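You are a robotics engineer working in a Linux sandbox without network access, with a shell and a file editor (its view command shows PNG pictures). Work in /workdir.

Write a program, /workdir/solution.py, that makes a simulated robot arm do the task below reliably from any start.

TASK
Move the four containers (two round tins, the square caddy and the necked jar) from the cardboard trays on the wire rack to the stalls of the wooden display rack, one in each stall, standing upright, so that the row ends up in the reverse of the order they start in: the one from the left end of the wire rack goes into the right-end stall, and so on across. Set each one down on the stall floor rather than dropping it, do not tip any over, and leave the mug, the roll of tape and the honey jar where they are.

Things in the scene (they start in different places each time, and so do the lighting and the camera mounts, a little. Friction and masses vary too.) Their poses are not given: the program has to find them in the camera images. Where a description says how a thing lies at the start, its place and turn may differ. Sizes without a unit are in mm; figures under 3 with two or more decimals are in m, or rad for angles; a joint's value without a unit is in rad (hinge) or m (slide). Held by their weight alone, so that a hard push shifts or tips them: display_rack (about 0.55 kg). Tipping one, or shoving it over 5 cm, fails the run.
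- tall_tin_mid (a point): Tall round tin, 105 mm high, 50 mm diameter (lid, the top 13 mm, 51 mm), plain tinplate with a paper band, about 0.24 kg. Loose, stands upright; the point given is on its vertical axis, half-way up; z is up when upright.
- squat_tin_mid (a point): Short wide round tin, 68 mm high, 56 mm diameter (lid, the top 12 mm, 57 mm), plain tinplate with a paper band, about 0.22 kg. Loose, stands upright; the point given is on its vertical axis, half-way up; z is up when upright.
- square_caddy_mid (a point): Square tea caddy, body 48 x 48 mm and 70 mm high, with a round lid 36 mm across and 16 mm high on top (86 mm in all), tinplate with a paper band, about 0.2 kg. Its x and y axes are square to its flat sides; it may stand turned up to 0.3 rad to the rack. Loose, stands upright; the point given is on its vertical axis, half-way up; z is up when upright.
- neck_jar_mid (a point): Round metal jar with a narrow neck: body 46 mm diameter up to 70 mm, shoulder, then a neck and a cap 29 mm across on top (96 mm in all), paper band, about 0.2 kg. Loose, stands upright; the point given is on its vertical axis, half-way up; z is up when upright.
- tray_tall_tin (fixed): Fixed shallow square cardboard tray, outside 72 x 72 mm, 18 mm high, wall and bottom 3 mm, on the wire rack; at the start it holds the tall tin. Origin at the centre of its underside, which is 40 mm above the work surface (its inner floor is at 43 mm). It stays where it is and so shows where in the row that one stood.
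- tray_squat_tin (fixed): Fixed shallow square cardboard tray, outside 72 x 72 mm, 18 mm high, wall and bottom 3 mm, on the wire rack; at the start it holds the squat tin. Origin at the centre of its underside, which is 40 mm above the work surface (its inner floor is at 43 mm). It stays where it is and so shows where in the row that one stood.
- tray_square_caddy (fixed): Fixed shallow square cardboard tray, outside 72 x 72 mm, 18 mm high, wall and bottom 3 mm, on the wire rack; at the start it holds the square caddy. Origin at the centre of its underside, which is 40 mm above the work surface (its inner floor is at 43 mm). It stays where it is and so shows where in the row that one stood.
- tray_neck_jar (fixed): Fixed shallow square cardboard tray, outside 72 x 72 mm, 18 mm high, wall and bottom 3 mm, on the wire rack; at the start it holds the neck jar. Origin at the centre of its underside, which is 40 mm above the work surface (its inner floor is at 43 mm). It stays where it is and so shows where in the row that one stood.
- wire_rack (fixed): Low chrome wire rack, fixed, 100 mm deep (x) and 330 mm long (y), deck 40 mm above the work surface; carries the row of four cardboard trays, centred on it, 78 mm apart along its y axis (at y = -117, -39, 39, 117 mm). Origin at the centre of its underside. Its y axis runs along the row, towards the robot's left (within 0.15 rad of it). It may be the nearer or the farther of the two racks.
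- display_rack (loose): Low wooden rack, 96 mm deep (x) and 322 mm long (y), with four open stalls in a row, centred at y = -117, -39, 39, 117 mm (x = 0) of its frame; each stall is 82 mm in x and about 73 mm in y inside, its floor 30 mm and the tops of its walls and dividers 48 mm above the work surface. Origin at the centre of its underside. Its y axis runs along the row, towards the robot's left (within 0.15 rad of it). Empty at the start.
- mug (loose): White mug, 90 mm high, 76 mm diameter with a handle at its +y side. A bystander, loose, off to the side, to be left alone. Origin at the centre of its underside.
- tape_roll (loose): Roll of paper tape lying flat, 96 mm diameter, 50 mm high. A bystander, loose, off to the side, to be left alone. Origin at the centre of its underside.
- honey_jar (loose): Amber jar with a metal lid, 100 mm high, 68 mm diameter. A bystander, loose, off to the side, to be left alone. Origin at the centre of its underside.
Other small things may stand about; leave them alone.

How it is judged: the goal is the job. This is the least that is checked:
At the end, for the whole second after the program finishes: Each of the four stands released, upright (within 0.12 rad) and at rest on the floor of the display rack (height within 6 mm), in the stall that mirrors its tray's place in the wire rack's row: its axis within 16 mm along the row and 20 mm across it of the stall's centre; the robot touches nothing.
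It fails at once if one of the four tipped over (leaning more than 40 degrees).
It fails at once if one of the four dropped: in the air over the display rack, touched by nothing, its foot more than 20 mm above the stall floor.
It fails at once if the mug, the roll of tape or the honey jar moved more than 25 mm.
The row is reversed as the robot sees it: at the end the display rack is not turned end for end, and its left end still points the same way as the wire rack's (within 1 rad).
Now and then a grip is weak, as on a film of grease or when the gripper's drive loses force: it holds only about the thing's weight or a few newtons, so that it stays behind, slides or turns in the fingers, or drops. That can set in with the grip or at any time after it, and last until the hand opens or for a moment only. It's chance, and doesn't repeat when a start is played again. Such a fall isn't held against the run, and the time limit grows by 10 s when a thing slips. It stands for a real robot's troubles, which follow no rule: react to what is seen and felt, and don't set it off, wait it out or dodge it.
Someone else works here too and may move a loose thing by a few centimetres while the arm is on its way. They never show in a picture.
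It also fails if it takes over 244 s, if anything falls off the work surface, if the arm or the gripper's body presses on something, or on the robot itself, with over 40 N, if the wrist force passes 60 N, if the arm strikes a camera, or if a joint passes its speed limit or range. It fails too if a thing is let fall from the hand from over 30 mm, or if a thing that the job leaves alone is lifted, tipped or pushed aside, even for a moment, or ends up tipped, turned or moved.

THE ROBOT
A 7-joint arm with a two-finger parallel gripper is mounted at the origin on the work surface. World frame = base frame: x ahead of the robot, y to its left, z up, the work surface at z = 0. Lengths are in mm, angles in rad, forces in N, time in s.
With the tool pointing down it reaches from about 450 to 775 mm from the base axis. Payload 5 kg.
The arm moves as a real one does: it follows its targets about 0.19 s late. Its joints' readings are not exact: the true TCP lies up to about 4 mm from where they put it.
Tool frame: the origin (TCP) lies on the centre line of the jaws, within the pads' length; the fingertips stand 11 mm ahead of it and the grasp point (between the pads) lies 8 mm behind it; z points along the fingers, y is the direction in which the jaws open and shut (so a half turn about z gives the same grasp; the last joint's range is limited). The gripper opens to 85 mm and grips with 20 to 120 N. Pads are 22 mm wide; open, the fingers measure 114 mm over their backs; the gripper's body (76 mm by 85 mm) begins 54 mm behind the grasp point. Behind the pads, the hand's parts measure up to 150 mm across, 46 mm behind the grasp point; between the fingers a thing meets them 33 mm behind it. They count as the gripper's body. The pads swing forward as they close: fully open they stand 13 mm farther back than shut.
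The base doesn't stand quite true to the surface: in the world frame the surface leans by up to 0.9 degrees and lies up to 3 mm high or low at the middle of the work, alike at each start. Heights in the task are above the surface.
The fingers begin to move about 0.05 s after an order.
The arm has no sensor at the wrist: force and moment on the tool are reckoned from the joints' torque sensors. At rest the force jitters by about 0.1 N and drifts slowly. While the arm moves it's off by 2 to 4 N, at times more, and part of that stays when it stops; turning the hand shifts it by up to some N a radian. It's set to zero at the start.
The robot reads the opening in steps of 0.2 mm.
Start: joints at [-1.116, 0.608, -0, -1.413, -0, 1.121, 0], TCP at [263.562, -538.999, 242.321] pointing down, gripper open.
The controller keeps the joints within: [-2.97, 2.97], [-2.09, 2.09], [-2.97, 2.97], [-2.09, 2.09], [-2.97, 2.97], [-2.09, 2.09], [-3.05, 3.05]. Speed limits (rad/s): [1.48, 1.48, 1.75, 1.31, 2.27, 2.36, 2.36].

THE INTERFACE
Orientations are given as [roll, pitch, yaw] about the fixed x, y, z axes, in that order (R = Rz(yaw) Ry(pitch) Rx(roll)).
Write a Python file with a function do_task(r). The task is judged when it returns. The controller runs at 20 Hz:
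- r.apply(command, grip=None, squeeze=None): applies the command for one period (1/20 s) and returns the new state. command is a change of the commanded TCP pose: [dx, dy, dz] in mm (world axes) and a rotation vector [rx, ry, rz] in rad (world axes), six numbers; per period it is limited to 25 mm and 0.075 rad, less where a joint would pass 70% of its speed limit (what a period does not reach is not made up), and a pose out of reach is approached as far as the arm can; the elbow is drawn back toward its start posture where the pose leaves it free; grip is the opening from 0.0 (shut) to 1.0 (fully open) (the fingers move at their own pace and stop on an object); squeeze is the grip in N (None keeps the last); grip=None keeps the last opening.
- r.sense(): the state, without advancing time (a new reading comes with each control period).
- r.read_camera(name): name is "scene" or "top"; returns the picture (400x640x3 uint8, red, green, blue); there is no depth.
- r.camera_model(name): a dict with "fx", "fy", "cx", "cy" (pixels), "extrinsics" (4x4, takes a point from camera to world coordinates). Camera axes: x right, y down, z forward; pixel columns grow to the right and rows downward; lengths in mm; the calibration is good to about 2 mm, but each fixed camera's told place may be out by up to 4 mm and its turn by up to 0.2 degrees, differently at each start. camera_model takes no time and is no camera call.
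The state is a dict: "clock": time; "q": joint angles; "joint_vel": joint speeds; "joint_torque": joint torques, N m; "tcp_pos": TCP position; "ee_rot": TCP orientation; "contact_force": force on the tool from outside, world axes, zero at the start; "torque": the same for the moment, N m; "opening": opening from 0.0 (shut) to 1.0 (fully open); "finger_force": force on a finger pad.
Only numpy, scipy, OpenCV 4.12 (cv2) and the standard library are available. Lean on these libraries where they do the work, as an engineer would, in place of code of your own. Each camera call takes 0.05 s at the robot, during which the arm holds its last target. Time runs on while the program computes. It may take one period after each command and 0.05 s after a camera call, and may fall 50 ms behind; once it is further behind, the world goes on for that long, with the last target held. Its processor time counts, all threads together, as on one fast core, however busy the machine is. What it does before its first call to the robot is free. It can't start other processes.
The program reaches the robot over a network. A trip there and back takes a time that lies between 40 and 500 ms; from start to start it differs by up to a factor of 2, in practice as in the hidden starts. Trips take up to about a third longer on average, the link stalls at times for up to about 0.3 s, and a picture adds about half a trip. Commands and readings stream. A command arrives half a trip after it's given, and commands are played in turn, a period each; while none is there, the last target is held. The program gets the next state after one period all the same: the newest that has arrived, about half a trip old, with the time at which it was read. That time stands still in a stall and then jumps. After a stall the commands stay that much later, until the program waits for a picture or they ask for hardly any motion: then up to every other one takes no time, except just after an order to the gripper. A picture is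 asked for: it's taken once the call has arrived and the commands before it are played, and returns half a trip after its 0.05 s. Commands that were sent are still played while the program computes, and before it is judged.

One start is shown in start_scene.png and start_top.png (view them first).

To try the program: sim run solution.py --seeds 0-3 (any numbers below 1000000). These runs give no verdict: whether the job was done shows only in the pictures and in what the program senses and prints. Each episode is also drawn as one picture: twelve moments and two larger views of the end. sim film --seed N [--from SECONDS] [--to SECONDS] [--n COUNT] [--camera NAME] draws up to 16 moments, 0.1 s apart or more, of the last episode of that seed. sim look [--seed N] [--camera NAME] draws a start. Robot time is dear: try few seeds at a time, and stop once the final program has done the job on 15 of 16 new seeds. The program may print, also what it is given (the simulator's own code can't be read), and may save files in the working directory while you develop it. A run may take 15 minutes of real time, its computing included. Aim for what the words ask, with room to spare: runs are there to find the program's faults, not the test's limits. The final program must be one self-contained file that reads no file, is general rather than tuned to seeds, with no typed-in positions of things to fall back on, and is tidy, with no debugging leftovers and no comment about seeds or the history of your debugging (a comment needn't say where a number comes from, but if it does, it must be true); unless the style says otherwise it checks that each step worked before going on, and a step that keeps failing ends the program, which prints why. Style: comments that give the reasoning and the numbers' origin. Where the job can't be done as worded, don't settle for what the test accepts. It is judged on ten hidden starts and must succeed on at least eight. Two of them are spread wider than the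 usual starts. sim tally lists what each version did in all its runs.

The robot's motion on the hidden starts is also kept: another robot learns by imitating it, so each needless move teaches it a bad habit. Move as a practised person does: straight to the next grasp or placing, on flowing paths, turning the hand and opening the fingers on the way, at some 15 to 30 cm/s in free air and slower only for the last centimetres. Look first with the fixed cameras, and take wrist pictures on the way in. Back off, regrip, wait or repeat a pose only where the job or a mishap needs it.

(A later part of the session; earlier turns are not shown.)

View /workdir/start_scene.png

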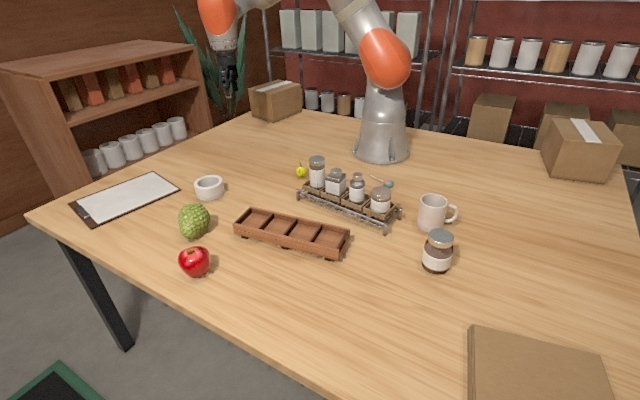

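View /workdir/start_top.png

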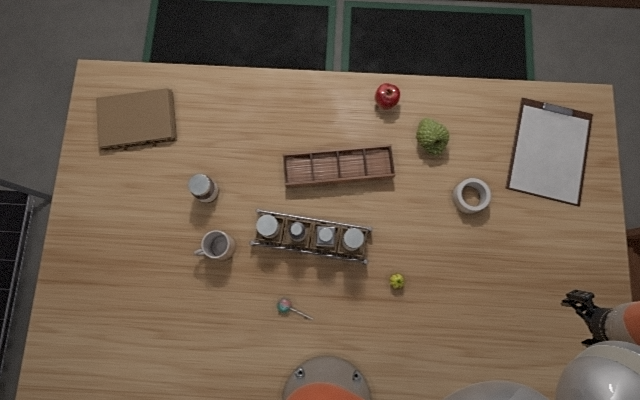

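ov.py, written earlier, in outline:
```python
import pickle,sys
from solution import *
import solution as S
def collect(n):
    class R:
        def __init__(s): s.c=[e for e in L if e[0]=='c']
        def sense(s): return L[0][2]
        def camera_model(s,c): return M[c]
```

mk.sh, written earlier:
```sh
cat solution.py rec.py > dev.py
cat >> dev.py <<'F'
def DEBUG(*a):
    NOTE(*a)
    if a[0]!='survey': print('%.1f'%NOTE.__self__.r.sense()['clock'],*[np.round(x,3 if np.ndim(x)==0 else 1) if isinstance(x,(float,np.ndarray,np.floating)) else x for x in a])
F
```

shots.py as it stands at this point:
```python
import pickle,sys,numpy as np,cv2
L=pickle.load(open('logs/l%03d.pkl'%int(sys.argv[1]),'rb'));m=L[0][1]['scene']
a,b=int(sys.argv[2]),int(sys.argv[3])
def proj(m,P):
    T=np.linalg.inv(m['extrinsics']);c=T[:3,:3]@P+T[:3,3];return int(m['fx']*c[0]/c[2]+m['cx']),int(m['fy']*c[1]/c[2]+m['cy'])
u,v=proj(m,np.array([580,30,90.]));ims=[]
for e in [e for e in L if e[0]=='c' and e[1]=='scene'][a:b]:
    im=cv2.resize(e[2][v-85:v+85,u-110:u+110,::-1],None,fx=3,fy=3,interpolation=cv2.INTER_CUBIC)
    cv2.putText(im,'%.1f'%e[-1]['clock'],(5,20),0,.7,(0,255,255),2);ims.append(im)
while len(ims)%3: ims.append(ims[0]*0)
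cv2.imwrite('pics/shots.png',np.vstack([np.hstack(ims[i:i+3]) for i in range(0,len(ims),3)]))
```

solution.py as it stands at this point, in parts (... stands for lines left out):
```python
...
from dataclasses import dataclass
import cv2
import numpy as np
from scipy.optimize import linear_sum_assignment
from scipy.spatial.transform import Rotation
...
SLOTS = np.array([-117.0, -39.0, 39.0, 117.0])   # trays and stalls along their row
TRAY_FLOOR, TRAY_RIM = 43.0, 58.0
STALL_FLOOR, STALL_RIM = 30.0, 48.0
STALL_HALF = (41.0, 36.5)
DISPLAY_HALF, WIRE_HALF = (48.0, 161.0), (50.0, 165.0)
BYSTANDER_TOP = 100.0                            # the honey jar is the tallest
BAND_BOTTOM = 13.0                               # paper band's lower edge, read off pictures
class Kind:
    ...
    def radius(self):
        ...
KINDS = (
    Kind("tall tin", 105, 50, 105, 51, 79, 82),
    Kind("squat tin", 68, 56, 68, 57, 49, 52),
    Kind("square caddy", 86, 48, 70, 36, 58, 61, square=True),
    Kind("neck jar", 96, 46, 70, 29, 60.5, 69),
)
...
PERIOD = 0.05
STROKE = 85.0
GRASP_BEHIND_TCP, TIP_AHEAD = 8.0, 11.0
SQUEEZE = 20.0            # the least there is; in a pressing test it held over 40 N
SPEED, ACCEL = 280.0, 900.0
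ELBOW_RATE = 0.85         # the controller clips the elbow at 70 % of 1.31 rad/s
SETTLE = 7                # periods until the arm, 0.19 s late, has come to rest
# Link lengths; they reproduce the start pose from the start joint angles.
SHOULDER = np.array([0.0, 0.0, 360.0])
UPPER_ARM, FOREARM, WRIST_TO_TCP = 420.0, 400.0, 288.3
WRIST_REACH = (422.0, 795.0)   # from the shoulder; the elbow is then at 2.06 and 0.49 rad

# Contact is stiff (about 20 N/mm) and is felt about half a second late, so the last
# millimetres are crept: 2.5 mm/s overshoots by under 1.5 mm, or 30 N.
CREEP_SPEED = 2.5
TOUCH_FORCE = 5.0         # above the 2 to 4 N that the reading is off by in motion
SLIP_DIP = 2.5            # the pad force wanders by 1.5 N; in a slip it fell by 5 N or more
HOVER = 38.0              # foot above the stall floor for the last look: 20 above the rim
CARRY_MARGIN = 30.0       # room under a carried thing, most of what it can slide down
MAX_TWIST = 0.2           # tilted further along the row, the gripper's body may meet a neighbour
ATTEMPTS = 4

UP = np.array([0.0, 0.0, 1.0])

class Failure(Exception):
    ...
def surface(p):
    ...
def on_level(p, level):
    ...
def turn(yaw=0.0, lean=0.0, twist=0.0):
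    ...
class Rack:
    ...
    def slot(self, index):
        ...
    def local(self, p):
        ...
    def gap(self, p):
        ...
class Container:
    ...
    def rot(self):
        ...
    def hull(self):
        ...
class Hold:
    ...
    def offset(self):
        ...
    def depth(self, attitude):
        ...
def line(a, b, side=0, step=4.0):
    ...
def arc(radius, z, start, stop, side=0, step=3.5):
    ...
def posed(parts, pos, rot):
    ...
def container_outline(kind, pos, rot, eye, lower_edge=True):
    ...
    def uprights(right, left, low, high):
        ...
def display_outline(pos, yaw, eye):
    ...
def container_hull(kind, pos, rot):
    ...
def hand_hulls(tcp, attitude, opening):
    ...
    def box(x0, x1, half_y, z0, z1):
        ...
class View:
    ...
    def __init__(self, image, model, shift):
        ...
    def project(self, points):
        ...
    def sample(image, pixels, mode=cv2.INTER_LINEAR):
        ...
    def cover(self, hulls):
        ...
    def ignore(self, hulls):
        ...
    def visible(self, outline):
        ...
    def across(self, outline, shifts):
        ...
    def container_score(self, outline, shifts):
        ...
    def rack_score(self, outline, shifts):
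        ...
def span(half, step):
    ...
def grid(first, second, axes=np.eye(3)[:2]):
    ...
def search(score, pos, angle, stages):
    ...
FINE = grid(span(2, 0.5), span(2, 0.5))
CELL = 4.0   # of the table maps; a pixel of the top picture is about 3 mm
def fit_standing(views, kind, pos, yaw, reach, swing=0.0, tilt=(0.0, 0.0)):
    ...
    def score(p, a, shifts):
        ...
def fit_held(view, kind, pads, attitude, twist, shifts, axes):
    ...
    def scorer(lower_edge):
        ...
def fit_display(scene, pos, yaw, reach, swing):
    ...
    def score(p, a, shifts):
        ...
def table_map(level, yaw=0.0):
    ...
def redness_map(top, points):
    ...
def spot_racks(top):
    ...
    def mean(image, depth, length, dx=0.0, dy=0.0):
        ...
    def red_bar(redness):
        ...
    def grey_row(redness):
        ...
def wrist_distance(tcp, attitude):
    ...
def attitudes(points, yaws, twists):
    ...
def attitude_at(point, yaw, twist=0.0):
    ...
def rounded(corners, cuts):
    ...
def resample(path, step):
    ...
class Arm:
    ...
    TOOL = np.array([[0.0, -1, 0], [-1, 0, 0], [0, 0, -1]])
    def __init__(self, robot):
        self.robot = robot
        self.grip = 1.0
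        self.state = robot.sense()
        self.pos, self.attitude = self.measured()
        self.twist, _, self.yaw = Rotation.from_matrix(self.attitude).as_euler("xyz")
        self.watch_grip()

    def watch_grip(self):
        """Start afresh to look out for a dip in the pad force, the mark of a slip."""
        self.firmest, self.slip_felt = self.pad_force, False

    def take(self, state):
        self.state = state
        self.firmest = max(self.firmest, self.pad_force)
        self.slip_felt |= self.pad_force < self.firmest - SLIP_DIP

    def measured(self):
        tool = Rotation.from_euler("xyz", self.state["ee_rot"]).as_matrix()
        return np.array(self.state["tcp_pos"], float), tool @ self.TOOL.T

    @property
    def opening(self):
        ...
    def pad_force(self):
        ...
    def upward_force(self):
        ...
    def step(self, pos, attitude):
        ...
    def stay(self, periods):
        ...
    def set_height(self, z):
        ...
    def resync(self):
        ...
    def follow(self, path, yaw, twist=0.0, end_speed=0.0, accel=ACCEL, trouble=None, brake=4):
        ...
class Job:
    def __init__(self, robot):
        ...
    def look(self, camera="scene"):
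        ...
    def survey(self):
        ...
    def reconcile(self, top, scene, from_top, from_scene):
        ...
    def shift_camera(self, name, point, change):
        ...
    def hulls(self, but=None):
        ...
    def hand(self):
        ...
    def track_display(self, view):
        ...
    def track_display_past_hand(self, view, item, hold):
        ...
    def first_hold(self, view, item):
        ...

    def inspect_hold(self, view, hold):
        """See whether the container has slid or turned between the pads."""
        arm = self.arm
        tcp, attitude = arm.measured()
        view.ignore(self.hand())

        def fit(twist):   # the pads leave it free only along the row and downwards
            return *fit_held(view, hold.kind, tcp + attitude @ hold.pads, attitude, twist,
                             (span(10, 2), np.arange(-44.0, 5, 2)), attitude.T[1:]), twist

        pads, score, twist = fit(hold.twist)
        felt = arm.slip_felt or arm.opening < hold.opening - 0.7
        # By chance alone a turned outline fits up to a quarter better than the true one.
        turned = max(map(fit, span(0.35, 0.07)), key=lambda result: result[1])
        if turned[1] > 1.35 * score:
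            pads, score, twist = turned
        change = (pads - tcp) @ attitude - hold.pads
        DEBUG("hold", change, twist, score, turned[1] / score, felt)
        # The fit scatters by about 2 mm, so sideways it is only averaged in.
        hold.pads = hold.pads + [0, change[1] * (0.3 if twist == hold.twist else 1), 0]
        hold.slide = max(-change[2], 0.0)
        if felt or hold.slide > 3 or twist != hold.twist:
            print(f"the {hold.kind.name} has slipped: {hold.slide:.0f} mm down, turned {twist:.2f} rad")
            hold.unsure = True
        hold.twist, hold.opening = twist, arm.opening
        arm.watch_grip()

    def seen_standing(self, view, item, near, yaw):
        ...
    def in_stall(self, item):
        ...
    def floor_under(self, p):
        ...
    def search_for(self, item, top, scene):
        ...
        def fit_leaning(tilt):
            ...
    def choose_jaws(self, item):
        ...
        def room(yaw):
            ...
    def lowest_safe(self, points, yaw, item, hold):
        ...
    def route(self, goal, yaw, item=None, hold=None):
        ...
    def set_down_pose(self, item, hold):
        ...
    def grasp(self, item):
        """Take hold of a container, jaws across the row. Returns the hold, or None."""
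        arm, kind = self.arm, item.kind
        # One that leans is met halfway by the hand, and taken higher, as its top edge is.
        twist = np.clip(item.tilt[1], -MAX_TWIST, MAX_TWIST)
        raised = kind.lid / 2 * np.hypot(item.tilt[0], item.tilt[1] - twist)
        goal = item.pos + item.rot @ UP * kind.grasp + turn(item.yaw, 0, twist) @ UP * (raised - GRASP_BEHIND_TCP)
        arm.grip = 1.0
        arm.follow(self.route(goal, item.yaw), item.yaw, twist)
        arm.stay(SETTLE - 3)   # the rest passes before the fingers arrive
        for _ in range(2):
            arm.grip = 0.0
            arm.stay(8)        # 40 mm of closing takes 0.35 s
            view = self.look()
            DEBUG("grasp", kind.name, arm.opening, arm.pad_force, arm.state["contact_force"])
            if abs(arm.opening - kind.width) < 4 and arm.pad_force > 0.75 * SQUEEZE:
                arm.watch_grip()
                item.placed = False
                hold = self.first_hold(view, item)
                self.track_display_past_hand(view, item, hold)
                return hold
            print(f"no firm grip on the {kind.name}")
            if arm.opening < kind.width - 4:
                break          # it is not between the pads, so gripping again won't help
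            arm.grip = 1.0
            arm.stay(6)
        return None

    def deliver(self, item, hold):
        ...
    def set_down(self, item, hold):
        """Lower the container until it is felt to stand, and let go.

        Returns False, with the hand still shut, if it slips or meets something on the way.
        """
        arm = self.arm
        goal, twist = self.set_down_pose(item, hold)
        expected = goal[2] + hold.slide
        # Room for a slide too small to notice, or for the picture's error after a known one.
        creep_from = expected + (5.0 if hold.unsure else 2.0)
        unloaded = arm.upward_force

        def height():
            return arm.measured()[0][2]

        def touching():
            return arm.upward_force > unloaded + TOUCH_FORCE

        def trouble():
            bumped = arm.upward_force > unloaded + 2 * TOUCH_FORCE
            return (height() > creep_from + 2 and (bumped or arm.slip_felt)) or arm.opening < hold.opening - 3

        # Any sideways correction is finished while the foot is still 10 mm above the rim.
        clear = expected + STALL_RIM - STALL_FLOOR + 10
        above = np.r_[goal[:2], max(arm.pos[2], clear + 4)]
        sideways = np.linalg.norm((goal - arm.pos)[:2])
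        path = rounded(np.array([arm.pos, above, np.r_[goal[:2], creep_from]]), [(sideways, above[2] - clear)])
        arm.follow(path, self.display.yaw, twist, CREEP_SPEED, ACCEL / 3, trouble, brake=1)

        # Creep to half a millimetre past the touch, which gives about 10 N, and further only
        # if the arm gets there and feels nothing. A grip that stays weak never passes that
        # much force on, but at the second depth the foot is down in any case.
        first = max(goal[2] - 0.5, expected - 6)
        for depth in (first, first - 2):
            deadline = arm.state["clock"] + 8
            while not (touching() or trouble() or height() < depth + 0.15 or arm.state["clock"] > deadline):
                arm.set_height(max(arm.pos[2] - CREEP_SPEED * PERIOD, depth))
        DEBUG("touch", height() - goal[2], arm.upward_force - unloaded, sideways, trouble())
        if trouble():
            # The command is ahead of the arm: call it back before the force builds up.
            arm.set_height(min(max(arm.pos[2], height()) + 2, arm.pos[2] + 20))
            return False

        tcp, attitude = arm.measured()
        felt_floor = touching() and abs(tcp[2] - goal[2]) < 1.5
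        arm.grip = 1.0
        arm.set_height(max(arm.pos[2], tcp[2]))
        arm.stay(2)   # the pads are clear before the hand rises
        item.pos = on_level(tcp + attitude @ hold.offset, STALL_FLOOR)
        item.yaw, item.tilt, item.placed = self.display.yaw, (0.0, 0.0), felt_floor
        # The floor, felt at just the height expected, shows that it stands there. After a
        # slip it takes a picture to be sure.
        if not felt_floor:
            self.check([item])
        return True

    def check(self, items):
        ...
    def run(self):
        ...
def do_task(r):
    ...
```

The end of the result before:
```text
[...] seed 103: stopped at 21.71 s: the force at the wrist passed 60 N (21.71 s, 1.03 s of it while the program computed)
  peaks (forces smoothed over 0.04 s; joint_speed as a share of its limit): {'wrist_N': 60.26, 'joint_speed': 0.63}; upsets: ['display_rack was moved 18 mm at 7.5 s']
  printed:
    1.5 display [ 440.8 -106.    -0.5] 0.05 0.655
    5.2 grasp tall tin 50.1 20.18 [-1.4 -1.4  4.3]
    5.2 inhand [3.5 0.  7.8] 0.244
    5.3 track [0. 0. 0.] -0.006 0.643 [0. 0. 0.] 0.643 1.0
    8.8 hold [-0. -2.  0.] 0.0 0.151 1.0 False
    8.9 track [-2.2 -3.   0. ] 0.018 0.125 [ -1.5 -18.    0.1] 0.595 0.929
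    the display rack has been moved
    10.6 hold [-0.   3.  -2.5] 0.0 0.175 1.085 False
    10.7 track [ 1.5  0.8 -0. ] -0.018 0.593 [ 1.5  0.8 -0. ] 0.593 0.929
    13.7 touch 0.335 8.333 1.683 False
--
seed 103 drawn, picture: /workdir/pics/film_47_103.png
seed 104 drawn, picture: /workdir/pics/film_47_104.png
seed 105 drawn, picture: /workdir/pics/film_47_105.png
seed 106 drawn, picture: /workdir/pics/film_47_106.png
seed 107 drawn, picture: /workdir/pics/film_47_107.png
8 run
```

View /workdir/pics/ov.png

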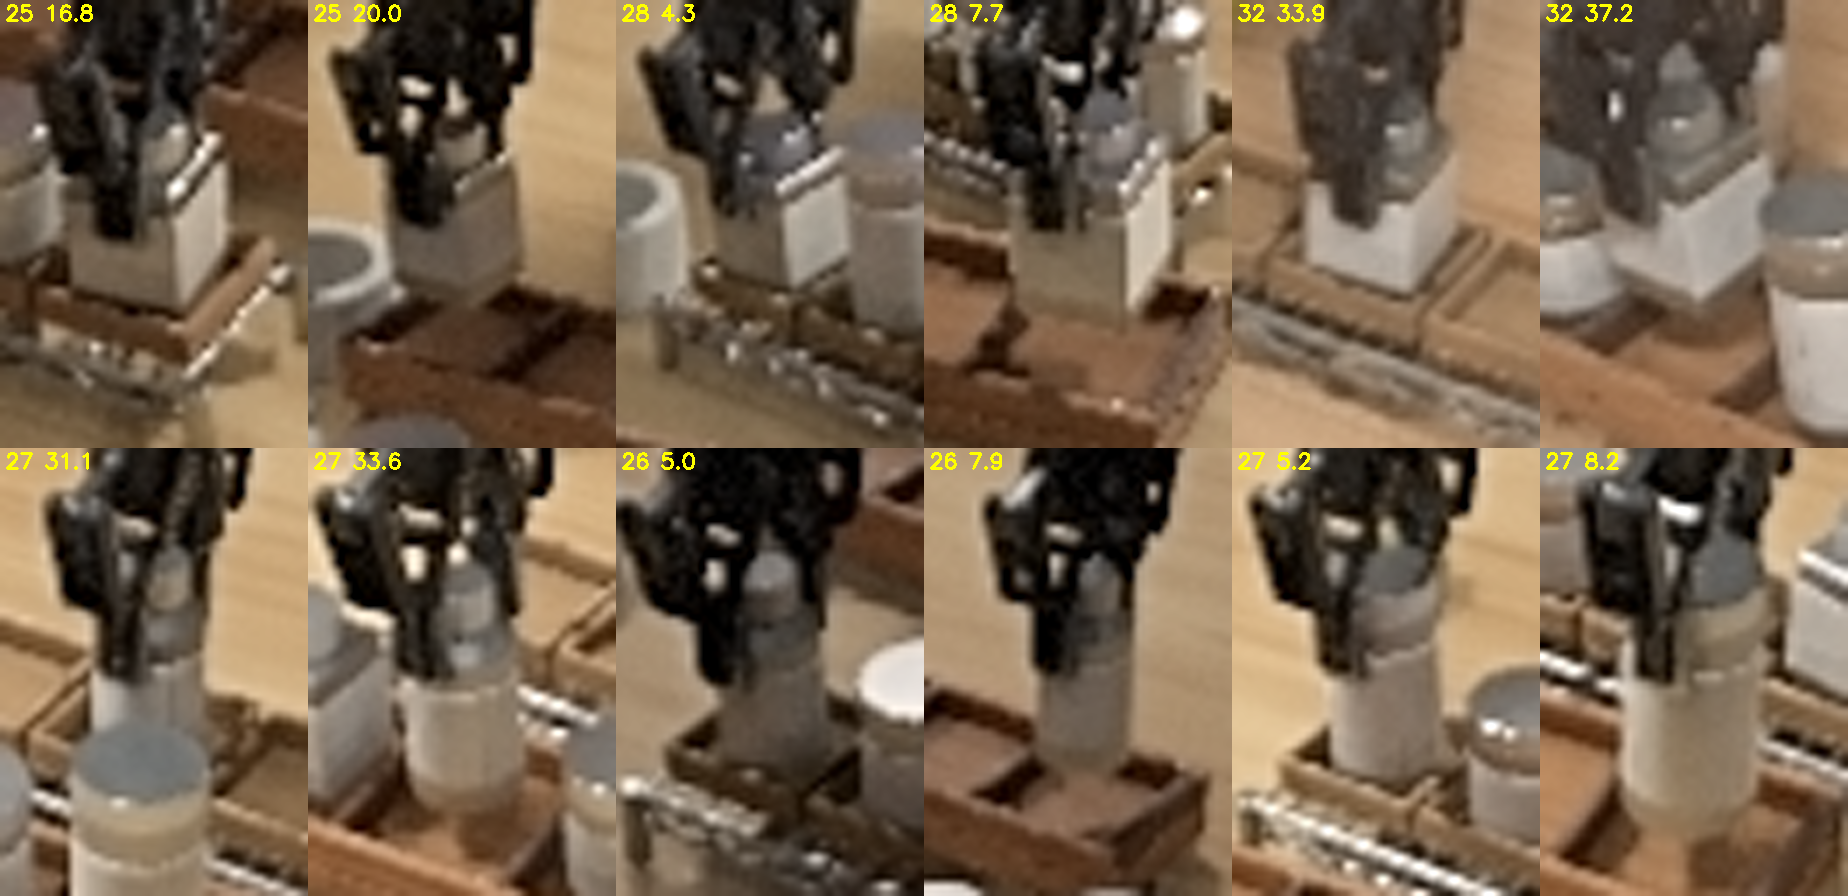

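```bash
cd /workdir; cat > bench4.py <<'E'
import sys,pickle
from ov import *
import solution as S
TRUE={(11,0):8.5,(15,2):4.5,(16,0):2.5,(20,0):13.9,(25,1):5.3,(27,0):6.3,(27,3):12.9,(21,2):30.2,(22,3):23.9}
PAIRS=[]
for n in list(range(9,21))+list(range(25,33))+[21,22]:
    D=collect(n);i=-1
    for j,d in enumerate(D):
        if d['tag']=='inhand':
            i+=1;h=[]
            for e in D[j+1:]:
                if e['tag']!='hold':break
                h.append(e)
            if h and (n not in(21,22) or (n,i) in TRUE or (n==21 and i==3)): PAIRS.append((n,i,d,h[-1],TRUE.get((n,i),30.2 if n==21 else 0)))
PAIRS=[p for p in PAIRS if not(p[0]==21 and p[1]==2)]
np.set_printoptions(precision=2,suppress=True,linewidth=200)
def run(tag,show=False):
    rows=[];X={}
    for n,i,g,h,tr in PAIRS:
        k=g['kind'];v=g['v'];att=g['att'];tcp=g['tcp'];v.ignore(hand_hulls(tcp,att,g['op']))
        yaw=np.arctan2(att[1,0],att[0,0]);p0=on_level(tcp,43)+UP*k.width/2*np.hypot(*att[:2,2])+att@UP*k.grasp
        FOOT[0]=False
        pads,s1=fit_held(v,k,p0,att,0.,(span(12,2),span(12,2)),turn(yaw).T[[1,0]]);gr=(pads-tcp)@att;X.setdefault(n,[]).append(gr[0])
        v=h['v'];att=h['att'];tcp=h['tcp'];v.ignore(hand_hulls(tcp,att,h['op']));FOOT[0]=FOOT[1]
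        p1,s2=fit_held(v,k,tcp+att@gr,att,0.,(span(6,2),np.arange(-40.,5,2)),att.T[1:])
        p2,s3=fit_held(v,k,tcp+att@gr,att,0.,(span(6,2),span(2,2)),att.T[1:])
        c=(p1-tcp)@att-gr;rows.append([n,i,KINDS.index(k),tr,c[1],c[2]+tr,s2,s2/max(s3,1e-3)])
    r=np.array(rows);ok=abs(r[:,5])<7
    print(tag,'gross',(~ok).sum(),'dy sd %.2f dz mean %.2f sd %.2f'%(r[ok,4].std(),r[ok,5].mean(),r[ok,5].std()),'n>4:',(abs(r[:,5]-r[ok,5].mean())>3.5).sum(),'xsd %.2f'%np.mean([np.std(x) for x in X.values()]))
    if show: print(r[(~ok)|(r[:,3]>0)|(r[:,7]>1.1)])
FOOT=[False,False];OPT={'corner':False,'signed':0}
base=S.container_outline
def outline(kind,pos,rot,eye,lower_edge=True):
    E=base(kind,pos,rot,eye,lower_edge);z=(E[:,:3]-pos)@rot[:,2];flat=abs(E[:,3:6]@rot[:,2])<.5
    E[flat&((abs(z-kind.band_top)<.1)|(abs(z-BAND_BOTTOM)<.1)),6]*=2
    e=(eye-pos)@rot;r=kind.width/2
    if OPT['corner'] and kind.square:
        c=r*np.sign(e[:2]);E=np.vstack([E,posed([line([*c,BAND_BOTTOM],[*c,kind.band_top],0)],pos,rot)])
    if FOOT[0] and lower_edge:
        F=E[:len(z)][flat&(abs(z-BAND_BOTTOM)<.1)].copy();F[:,:3]-=rot[:,2]*BAND_BOTTOM;F[:,6]=1;E=np.vstack([E,F[::2]])
    return E
S.container_outline=outline
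def score(self,o,sh):
    b,r,e=self.across(o,sh);s=o[:,6].astype(np.float32);band=abs(s)==2;s=np.sign(s)
    w=np.clip(1+25*(r-OPT['signed']*b*band)*s,0,1);size=np.sqrt(e+.06**2)
    return (((b*b+r*r)*(1+w)-e)/(size*np.sqrt(size))).mean(1)
View.container_score=score
print(len(PAIRS));run('base',True)
for c,sg,f in ((1,0,0),(0,1,0),(0,0,1),(1,1,0),(1,1,1),(1,2,0)):
    OPT.update(corner=c,signed=sg);FOOT[1]=f;run((c,sg,f),(c,sg,f)==(1,1,0))
E
python3 bench4.py
```

```text
80
base gross 0 dy sd 2.41 dz mean 1.16 sd 1.94 n>4: 3 xsd 1.16
[[11.    0.    1.    8.5  -4.    0.5   0.2   2.7 ]
 [15.    2.    1.    4.5   2.    4.    0.19  0.96]
 [16.    0.    3.    2.5   2.    1.5   0.22  0.93]
 [17.    3.    2.    0.    1.5   3.5   0.11  1.11]
 [20.    0.    3.   13.9  -0.5   0.9   0.29  6.97]
 [25.    1.    2.    5.3   4.    2.8   0.06  0.91]
 [27.    0.    0.    6.3  -3.    0.3   0.17  1.4 ]
 [27.    3.    3.   12.9   0.    3.9   0.19  5.02]
 [21.    3.    2.   30.2  -8.    0.7   0.12 38.  ]
 [22.    3.    3.   23.9   1.   -1.1   0.16  2.37]]
(1, 0, 0) gross 0 dy sd 2.45 dz mean 1.02 sd 1.92 n>4: 4 xsd 1.22
(0, 1, 0) gross 0 dy sd 2.48 dz mean 1.15 sd 1.90 n>4: 4 xsd 1.17
(0, 0, 1) gross 0 dy sd 2.43 dz mean 1.20 sd 1.81 n>4: 3 xsd 1.16
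(1, 1, 0) gross 0 dy sd 2.48 dz mean 1.14 sd 1.88 n>4: 4 xsd 1.19
[[ 11.     0.     1.     8.5   -4.     0.5    0.2    2.56]
 [ 15.     2.     1.     4.5    2.     4.     0.19   0.96]
 [ 16.     0.     3.     2.5    1.     0.5    0.22   0.93]
 [ 20.     0.     3.    13.9   -0.5    0.9    0.29   7.57]
 [ 25.     1.     2.     5.3    4.     3.3    0.05   0.91]
 [ 27.     0.     0.     6.3   -3.     0.3    0.17   1.51]
 [ 27.     3.     3.    12.9    0.5    4.4    0.19   4.51]
 [ 21.     3.     2.    30.2   -8.     1.2    0.11 113.23]
 [ 22.     3.     3.    23.9    0.5   -1.6    0.18   3.13]]
(1, 1, 1) gross 0 dy sd 2.48 dz mean 1.18 sd 1.87 n>4: 4 xsd 1.19
(1, 2, 0) gross 0 dy sd 2.49 dz mean 1.07 sd 1.85 n>4: 4 xsd 1.22
```

```bash
cd /workdir; python3 - <<'E'
s=open('solution.py').read()
def rep(a,b):
    global s
    assert s.count(a)==1,(s.count(a),a)
    s=s.replace(a,b)
def between(a,b,new):
    global s
    i=s.index(a);j=s.index(b,i);s=s[:i]+new+s[j:]
rep('''# millimetres are crept: 2.5 mm/s overshoots by under 1.5 mm, or 30 N.
CREEP_SPEED = 2.5''','''# millimetres are crept: 3 mm/s overshoots by about 1.5 mm, or 30 N.
CREEP_SPEED = 3.0''')
rep('''SLIP_DIP = 2.5            # the pad force wanders by 1.5 N; in a slip it fell by 5 N or more
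''','''# A slip shows in the pad force. In recorded holds that force shifted by up to 1.5 N as the
# thing left the floor and then stayed within 0.3 N; a slip moved it by 0.5 N to 15 N.
LIFT_OFF_DIP, STEADY_GRIP = 2.5, 0.45
''')
between('    def watch_grip','    def measured','''    def watch_grip(self, standing=False):
        """Start afresh to look out for a slip; `standing` if the thing is yet to be lifted."""
        self.slip_felt = False
        self.usual_force = self.pad_force
        self.lift_off = self.state["tcp_pos"][2] + 20 if standing else None

    def take(self, state):
        self.state = state
        change = self.pad_force - self.usual_force
        if self.lift_off is None:
            self.slip_felt |= abs(change) > STEADY_GRIP
        elif state["tcp_pos"][2] < self.lift_off:
            self.slip_felt |= change < -LIFT_OFF_DIP
        else:
            self.slip_felt |= abs(change) > 2 * LIFT_OFF_DIP or change < -LIFT_OFF_DIP
            self.usual_force, self.lift_off = self.pad_force, None

''')
rep("                arm.watch_grip()\n                item.placed","                arm.watch_grip(standing=True)\n                item.placed")
between('        def fit(twist):   # the pads','        change = (pads - tcp)','''        def fit(twist, lowest=-44.0):   # the pads leave it free only along the row and downwards
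            return *fit_held(view, hold.kind, tcp + attitude @ hold.pads, attitude, twist,
                             (span(6, 2), np.arange(lowest, 5, 2)), attitude.T[1:]), twist

        # By chance alone a wrong outline fits up to a quarter better than the true one, so a
        # long slide or a turn has to do better than that.
        pads, score, twist = fit(hold.twist, -2.0)
        for other in (fit(hold.twist), max(map(fit, span(0.35, 0.07)), key=lambda f: f[1])):
            if other[1] > 1.3 * max(score, 0.03):
                pads, score, twist = other
        felt = arm.slip_felt or arm.opening < hold.opening - 0.7
''')
rep('twist, score, turned[1] / score, felt)','twist, score, felt)')
rep("if felt or hold.slide > 3 or","if felt or hold.slide > 6 or")
rep("(5.0 if hold.unsure else 2.0)","(7.0 if hold.unsure else 2.0)")
rep("        # Room for a slide too small to notice, or for the picture's error after a known one.","        # Room for a slide too small to notice, or for the picture's error after a known one\n        # (it has made slides out to be up to 4.5 mm shorter than they were).")
between('        # Creep to half a millimetre','        DEBUG("touch"','''        # Creep until it touches. Half a millimetre past the unslid height gives about 10 N,
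        # so wait there for the late reading, and go further only if nothing is felt. A grip
        # that stays weak never passes much force on, but by then the foot is down for sure.
        for depth in (goal[2] - 0.5, goal[2] - 2.0):
            deadline = arm.state["clock"] + (creep_from - depth) / CREEP_SPEED + 3
            while not (touching() or trouble() or height() < depth + 0.15 or arm.state["clock"] > deadline):
                arm.set_height(max(arm.pos[2] - CREEP_SPEED * PERIOD, depth))
''')
rep('''            return arm.upward_force > unloaded + TOUCH_FORCE
''','''            # In a weak grip the floor takes little more than the weight, but the pads feel it too.
            return arm.upward_force > unloaded + TOUCH_FORCE - 1.5 * arm.slip_felt
''')
rep('''            return (height() > creep_from + 2 and (bumped or arm.slip_felt)) or arm.opening < hold.opening - 3
''','''            early = height() > creep_from + 2
            return (early and (bumped or arm.slip_felt)) or arm.opening < hold.opening - 3
''')
open('solution.py','w').write(s)
E
cat > felt.py <<'E'
import pickle,sys
from solution import *
for n in list(range(9,21))+list(range(25,33)):
    L=pickle.load(open('logs/l%03d.pkl'%n,'rb'));a=Arm.__new__(Arm);a.state=L[0][2];a.watch_grip();o=[];z=None
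    for e in L[1:]:
        if e[0] in 'ac':
            was=a.slip_felt;a.take(e[-1])
            if a.slip_felt and not was: z=e[-1]['tcp_pos'][2]
        elif e[1][0]=='grasp': a.watch_grip(True)
        elif e[1][0]=='hold': o.append('F' if a.slip_felt else '-');a.watch_grip();z=None
        elif e[1][0]=='touch': o.append('%.1f%s |'%(e[1][1],'' if z is None else '(f %.1f)'%(z-e[-1]['tcp_pos'][2])))
    print(n,*o)
E
python3 felt.py
```

```text
9 - 0.3(f 0.0) | - 0.1 | - 0.4 | - 0.2(f 0.0) |
10 - 0.2 | - 0.0(f 0.0) | - -2.8(f 0.0) | - 0.2 |
11 F -2.5 | - 0.0(f 0.0) | - 0.1 | - 0.1(f 0.0) |
12 - -3.4 | - 0.1 | - 0.2(f 0.0) | - -3.5 |
13 - 0.2 | - 0.1(f 0.0) | F 0.0(f 0.0) | - 0.1 |
14 - 0.2(f 0.0) | - 0.1 | - 0.2(f 0.0) | - 0.3 |
15 - 0.3 | - 12.6(f 0.0) | F 4.0(f 0.0) | - 0.1 |
16 F 2.5(f 0.9) | - -0.1 | - 0.1(f 0.0) | - 0.1 |
17 - 0.3 | - -0.1(f 0.0) | - 0.2 | - -0.0(f 0.0) |
18 - -0.1 | - -0.2 | - -0.0(f 0.0) | - -0.1(f 0.0) |
19 - 0.2 | - -0.0 | - 0.2 | - 0.1 |
20 F 2.4 | - 0.1 | - 0.2 | - 0.0(f 0.0) |
25 - - 0.3 | F 5.3(f 0.0) |
26 - 0.0(f 0.0) | - -0.2 | - 0.2 | - -0.0(f 0.1) |
27 F 6.3 | - -0.0(f 0.0) | - 0.2 | F 12.9(f 0.0) |
28 - 5.1 | - -0.0 | - 1.1(f 36.9) | - 0.1 |
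29 - 0.2 | - 0.1 | - 0.2 | - 0.0(f 0.0) |
30 - 0.4 | - -0.0(f 0.0) | - 0.3 | - 0.1 |
31 - -0.9(f 2.7) | - -0.0 | - 0.1(f 0.0) | - 0.0 |
32 - -2.4(f 2.5) | - -0.0 | - 0.2 | - 2.8(f 29.4) |
```

```bash
cd /workdir; sh mk.sh; sim run dev.py --seeds 200-207 > out2.txt; grep -v -e track -e drawn -e inhand -e grasp -e '[0-9] display' out2.txt
```

```text
seed 200: ran (39.95 s, 1.53 s of it while the program computed)
  peaks (forces smoothed over 0.04 s; joint_speed as a share of its limit): {'wrist_N': 19.45, 'joint_speed': 0.64}
  printed:
    9.4 hold [0. 0. 0.] 0.0 0.191 False
    11.6 touch 0.054 9.229 0.0 False
    18.0 hold [ 0.  -0.5  0.5] 0.0 0.172 False
    20.1 touch 0.028 8.508 0.15 False
    26.2 hold [-0.  -0.5  1.5] 0.0 0.202 False
    28.3 touch 0.112 7.872 0.058 False
    34.0 hold [-0.  -0.   1.5] 0.0 0.221 False
    36.3 touch 0.227 5.162 0.109 False
    38.2 seen square caddy [0.5 1.5 0. ] 0.463
    38.2 seen neck jar [ 0. -2.  0.] 0.29
    38.2 seen tall tin [-1.   0.5  0. ] 0.441
    38.2 seen squat tin [-0.5 -0.5  0. ] 0.516
    done: all four stand in their stalls, in reverse order
    log 35
seed 201: ran (36.82 s, 1.66 s of it while the program computed)
  peaks (forces smoothed over 0.04 s; joint_speed as a share of its limit): {'wrist_N': 14.39, 'joint_speed': 0.63}
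  printed:
    8.1 hold [0. 1. 0.] -0.0 0.173 False
    10.1 touch 0.338 7.942 0.3 False
    15.8 hold [0.  2.5 2. ] 0.0 0.143 False
    18.0 touch -0.066 5.73 0.75 False
    23.9 hold [ 0. -0.  1.] 0.0 0.153 False
    25.9 touch 0.16 5.267 0.0 False
    31.2 hold [-0.   2.   2.5] 0.0 0.247 False
    33.3 touch 0.081 5.961 0.605 False
    35.3 seen tall tin [0.  0.5 0. ] 0.37
    35.3 seen neck jar [-1.5 -4.   0. ] 0.227
    35.3 seen square caddy [-0.5 -0.5  0. ] 0.361
    35.3 seen squat tin [-1.5 -1.   0. ] 0.369
    done: all four stand in their stalls, in reverse order
    log 33
seed 202: ran (37.73 s, 1.62 s of it while the program computed)
  peaks (forces smoothed over 0.04 s; joint_speed as a share of its limit): {'wrist_N': 18.11, 'joint_speed': 0.63}
  printed:
    7.7 hold [-0. -2. -6.] 0.0 0.149 False
    11.7 touch 0.284 7.767 0.318 False
    17.7 hold [0.  2.5 3. ] 0.0 0.223 False
    19.7 touch 0.074 6.017 0.797 False
    25.1 hold [0.  1.5 4. ] 0.0 0.237 False
    27.1 touch 0.287 6.51 0.612 False
    32.3 hold [-0.  1. -0.] 0.0 0.251 False
    34.4 touch 0.047 6.931 0.418 False
    36.2 seen square caddy [8.  3.5 0. ] 0.323
    36.2 seen tall tin [-1.5 -1.5  0. ] 0.315
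    36.2 seen squat tin [-0.5  1.   0. ] 0.413
    36.2 seen neck jar [0. 0. 0.] 0.41
    done: all four stand in their stalls, in reverse order
    log 34
seed 203: ran (43.59 s, 1.96 s of it while the program computed)
  peaks (forces smoothed over 0.04 s; joint_speed as a share of its limit): {'wrist_N': 47.35, 'joint_speed': 0.64}; upsets: ['display_rack was moved 23 mm at 8.0 s']
  printed:
    8.6 hold [-0.  3.  4.] -0.0 0.193 False
    the display rack has been moved
    10.4 hold [0.  2.5 3. ] -0.0 0.199 False
    12.4 touch 0.441 5.469 0.809 False
    18.5 hold [0. 1. 0.] 0.0 0.174 False
    20.0 touch 3.128 9.544 0.3 False
    22.1 seen squat tin [ 0.  -1.5  0. ] 0.371
    28.1 hold [-0.   0.5  1. ] 0.0 0.163 False
    30.2 touch 0.173 8.738 0.159 False
    36.2 hold [-0. -4. -5.] 0.0 0.123 False
    40.0 touch -0.031 5.707 1.093 False
    42.0 seen tall tin [-3.5 -1.   0. ] 0.442
    42.0 seen squat tin [0. 0. 0.] 0.293
    42.0 seen neck jar [-0.5  0.   0. ] 0.33
    42.0 seen square caddy [7.  1.5 0. ] 0.337
    done: all four stand in their stalls, in reverse order
    log 36
seed 204: ran (39.9 s, 1.65 s of it while the program computed)
  peaks (forces smoothed over 0.04 s; joint_speed as a share of its limit): {'wrist_N': 13.83, 'joint_speed': 0.64}
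  printed:
    8.5 hold [-0.   2.5  2.5] 0.0 0.265 False
    10.7 touch 0.253 5.273 0.909 False
    17.4 hold [0.  3.  0.5] 0.0 0.188 False
    19.7 touch -0.166 4.831 1.155 False
    25.6 hold [-0.  1.  2.] 0.0 0.305 False
    27.8 touch 0.124 6.246 0.312 False
    34.0 hold [-0.  1.  2.] 0.0 0.214 False
    36.3 touch -0.074 5.633 0.304 False
    38.3 seen squat tin [-1.5  0.   0. ] 0.378
    38.3 seen square caddy [-2. -1.  0.] 0.191
    38.3 seen neck jar [ 0.  -0.5  0. ] 0.383
    38.3 seen tall tin [2.5 1.  0. ] 0.352
    done: all four stand in their stalls, in reverse order
    log 37
seed 205: ran (46.75 s, 2.02 s of it while the program computed)
  peaks (forces smoothed over 0.04 s; joint_speed as a share of its limit): {'wrist_N': 18.58, 'joint_speed': 0.62}; upsets: ['display_rack was moved 21 mm at 4.5 s']
  printed:
    the display rack has been moved
    8.9 hold [0.  1.  2.5] 0.0 0.206 False
    11.1 touch 0.33 6.156 0.633 False
    17.7 hold [-0.  -0.5  0.5] 0.0 0.241 False
    20.0 touch 0.064 6.157 0.15 False
    26.0 hold [ 0.  -1.   0.5] 0.0 0.212 False
    28.2 touch 0.061 6.912 0.434 False
    the tall tin is no longer in the hand
    35.2 seen tall tin [0. 0. 0.] 0.345
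    40.9 hold [-0.  -0.5  1.5] 0.0 0.242 False
    43.1 touch 0.097 6.03 0.183 False
    45.2 seen squat tin [-2.5  0.5  0. ] 0.463
    45.2 seen neck jar [-2.  -3.5  0. ] 0.328
    45.2 seen square caddy [1.5 0.  0. ] 0.336
    45.2 seen tall tin [1. 0. 0.] 0.301
    done: all four stand in their stalls, in reverse order
    log 40
seed 206: ran (38.8 s, 1.71 s of it while the program computed)
  peaks (forces smoothed over 0.04 s; joint_speed as a share of its limit): {'wrist_N': 21.81, 'joint_speed': 0.64}; upsets: ['display_rack was moved 22 mm at 4.1 s']
  printed:
    the display rack has been moved
    8.0 hold [-0.  -0.5  1.5] -0.0 0.199 False
    10.0 touch 0.267 5.627 0.317 False
    16.1 hold [-0.   3.5 -0.5] -0.0 0.135 True
    the neck jar has slipped: 1 mm down, turned -0.00 rad
    19.0 touch 2.828 5.803 1.05 False
    20.9 seen neck jar [-2.5 -2.   0. ] 0.279
    25.8 hold [-0.   0.   2.5] 0.0 0.129 False
    27.9 touch 0.071 5.102 0.0 False
    33.5 hold [0.  1.5 4. ] 0.0 0.169 False
    35.5 touch 0.057 6.03 0.467 False
    37.3 seen squat tin [-2. -1.  0.] 0.472
    37.3 seen neck jar [0. 0. 0.] 0.244
    37.3 seen square caddy [-2.  -0.5  0. ] 0.257
    37.3 seen tall tin [-3.5 -2.   0. ] 0.252
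    done: all four stand in their stalls, in reverse order
    log 38
seed 207: ran (38.24 s, 1.68 s of it while the program computed)
  peaks (forces smoothed over 0.04 s; joint_speed as a share of its limit): {'wrist_N': 14.42, 'joint_speed': 0.63}; upsets: ['display_rack was moved 16 mm at 4.0 s']
  printed:
    the display rack has been moved
    8.5 hold [-0. -1. -1.] 0.0 0.15 False
    10.9 touch 0.179 7.23 0.3 False
    17.2 hold [-0.  -1.   1.5] 0.0 0.201 False
    19.3 touch 0.079 5.021 0.3 False
    24.9 hold [ 0. -2.  0.] 0.0 0.175 False
    27.0 touch 0.071 7.761 0.6 False
    32.7 hold [-0. -1.  2.] 0.0 0.219 False
    34.8 touch 0.103 5.746 0.32 False
    36.7 seen squat tin [2.  0.5 0. ] 0.413
    36.7 seen tall tin [-0.5 -1.5  0. ] 0.309
    36.7 seen square caddy [3.  0.5 0. ] 0.358
    36.7 seen neck jar [-2.5 -2.   0. ] 0.381
    done: all four stand in their stalls, in reverse order
    log 39
8 run
```

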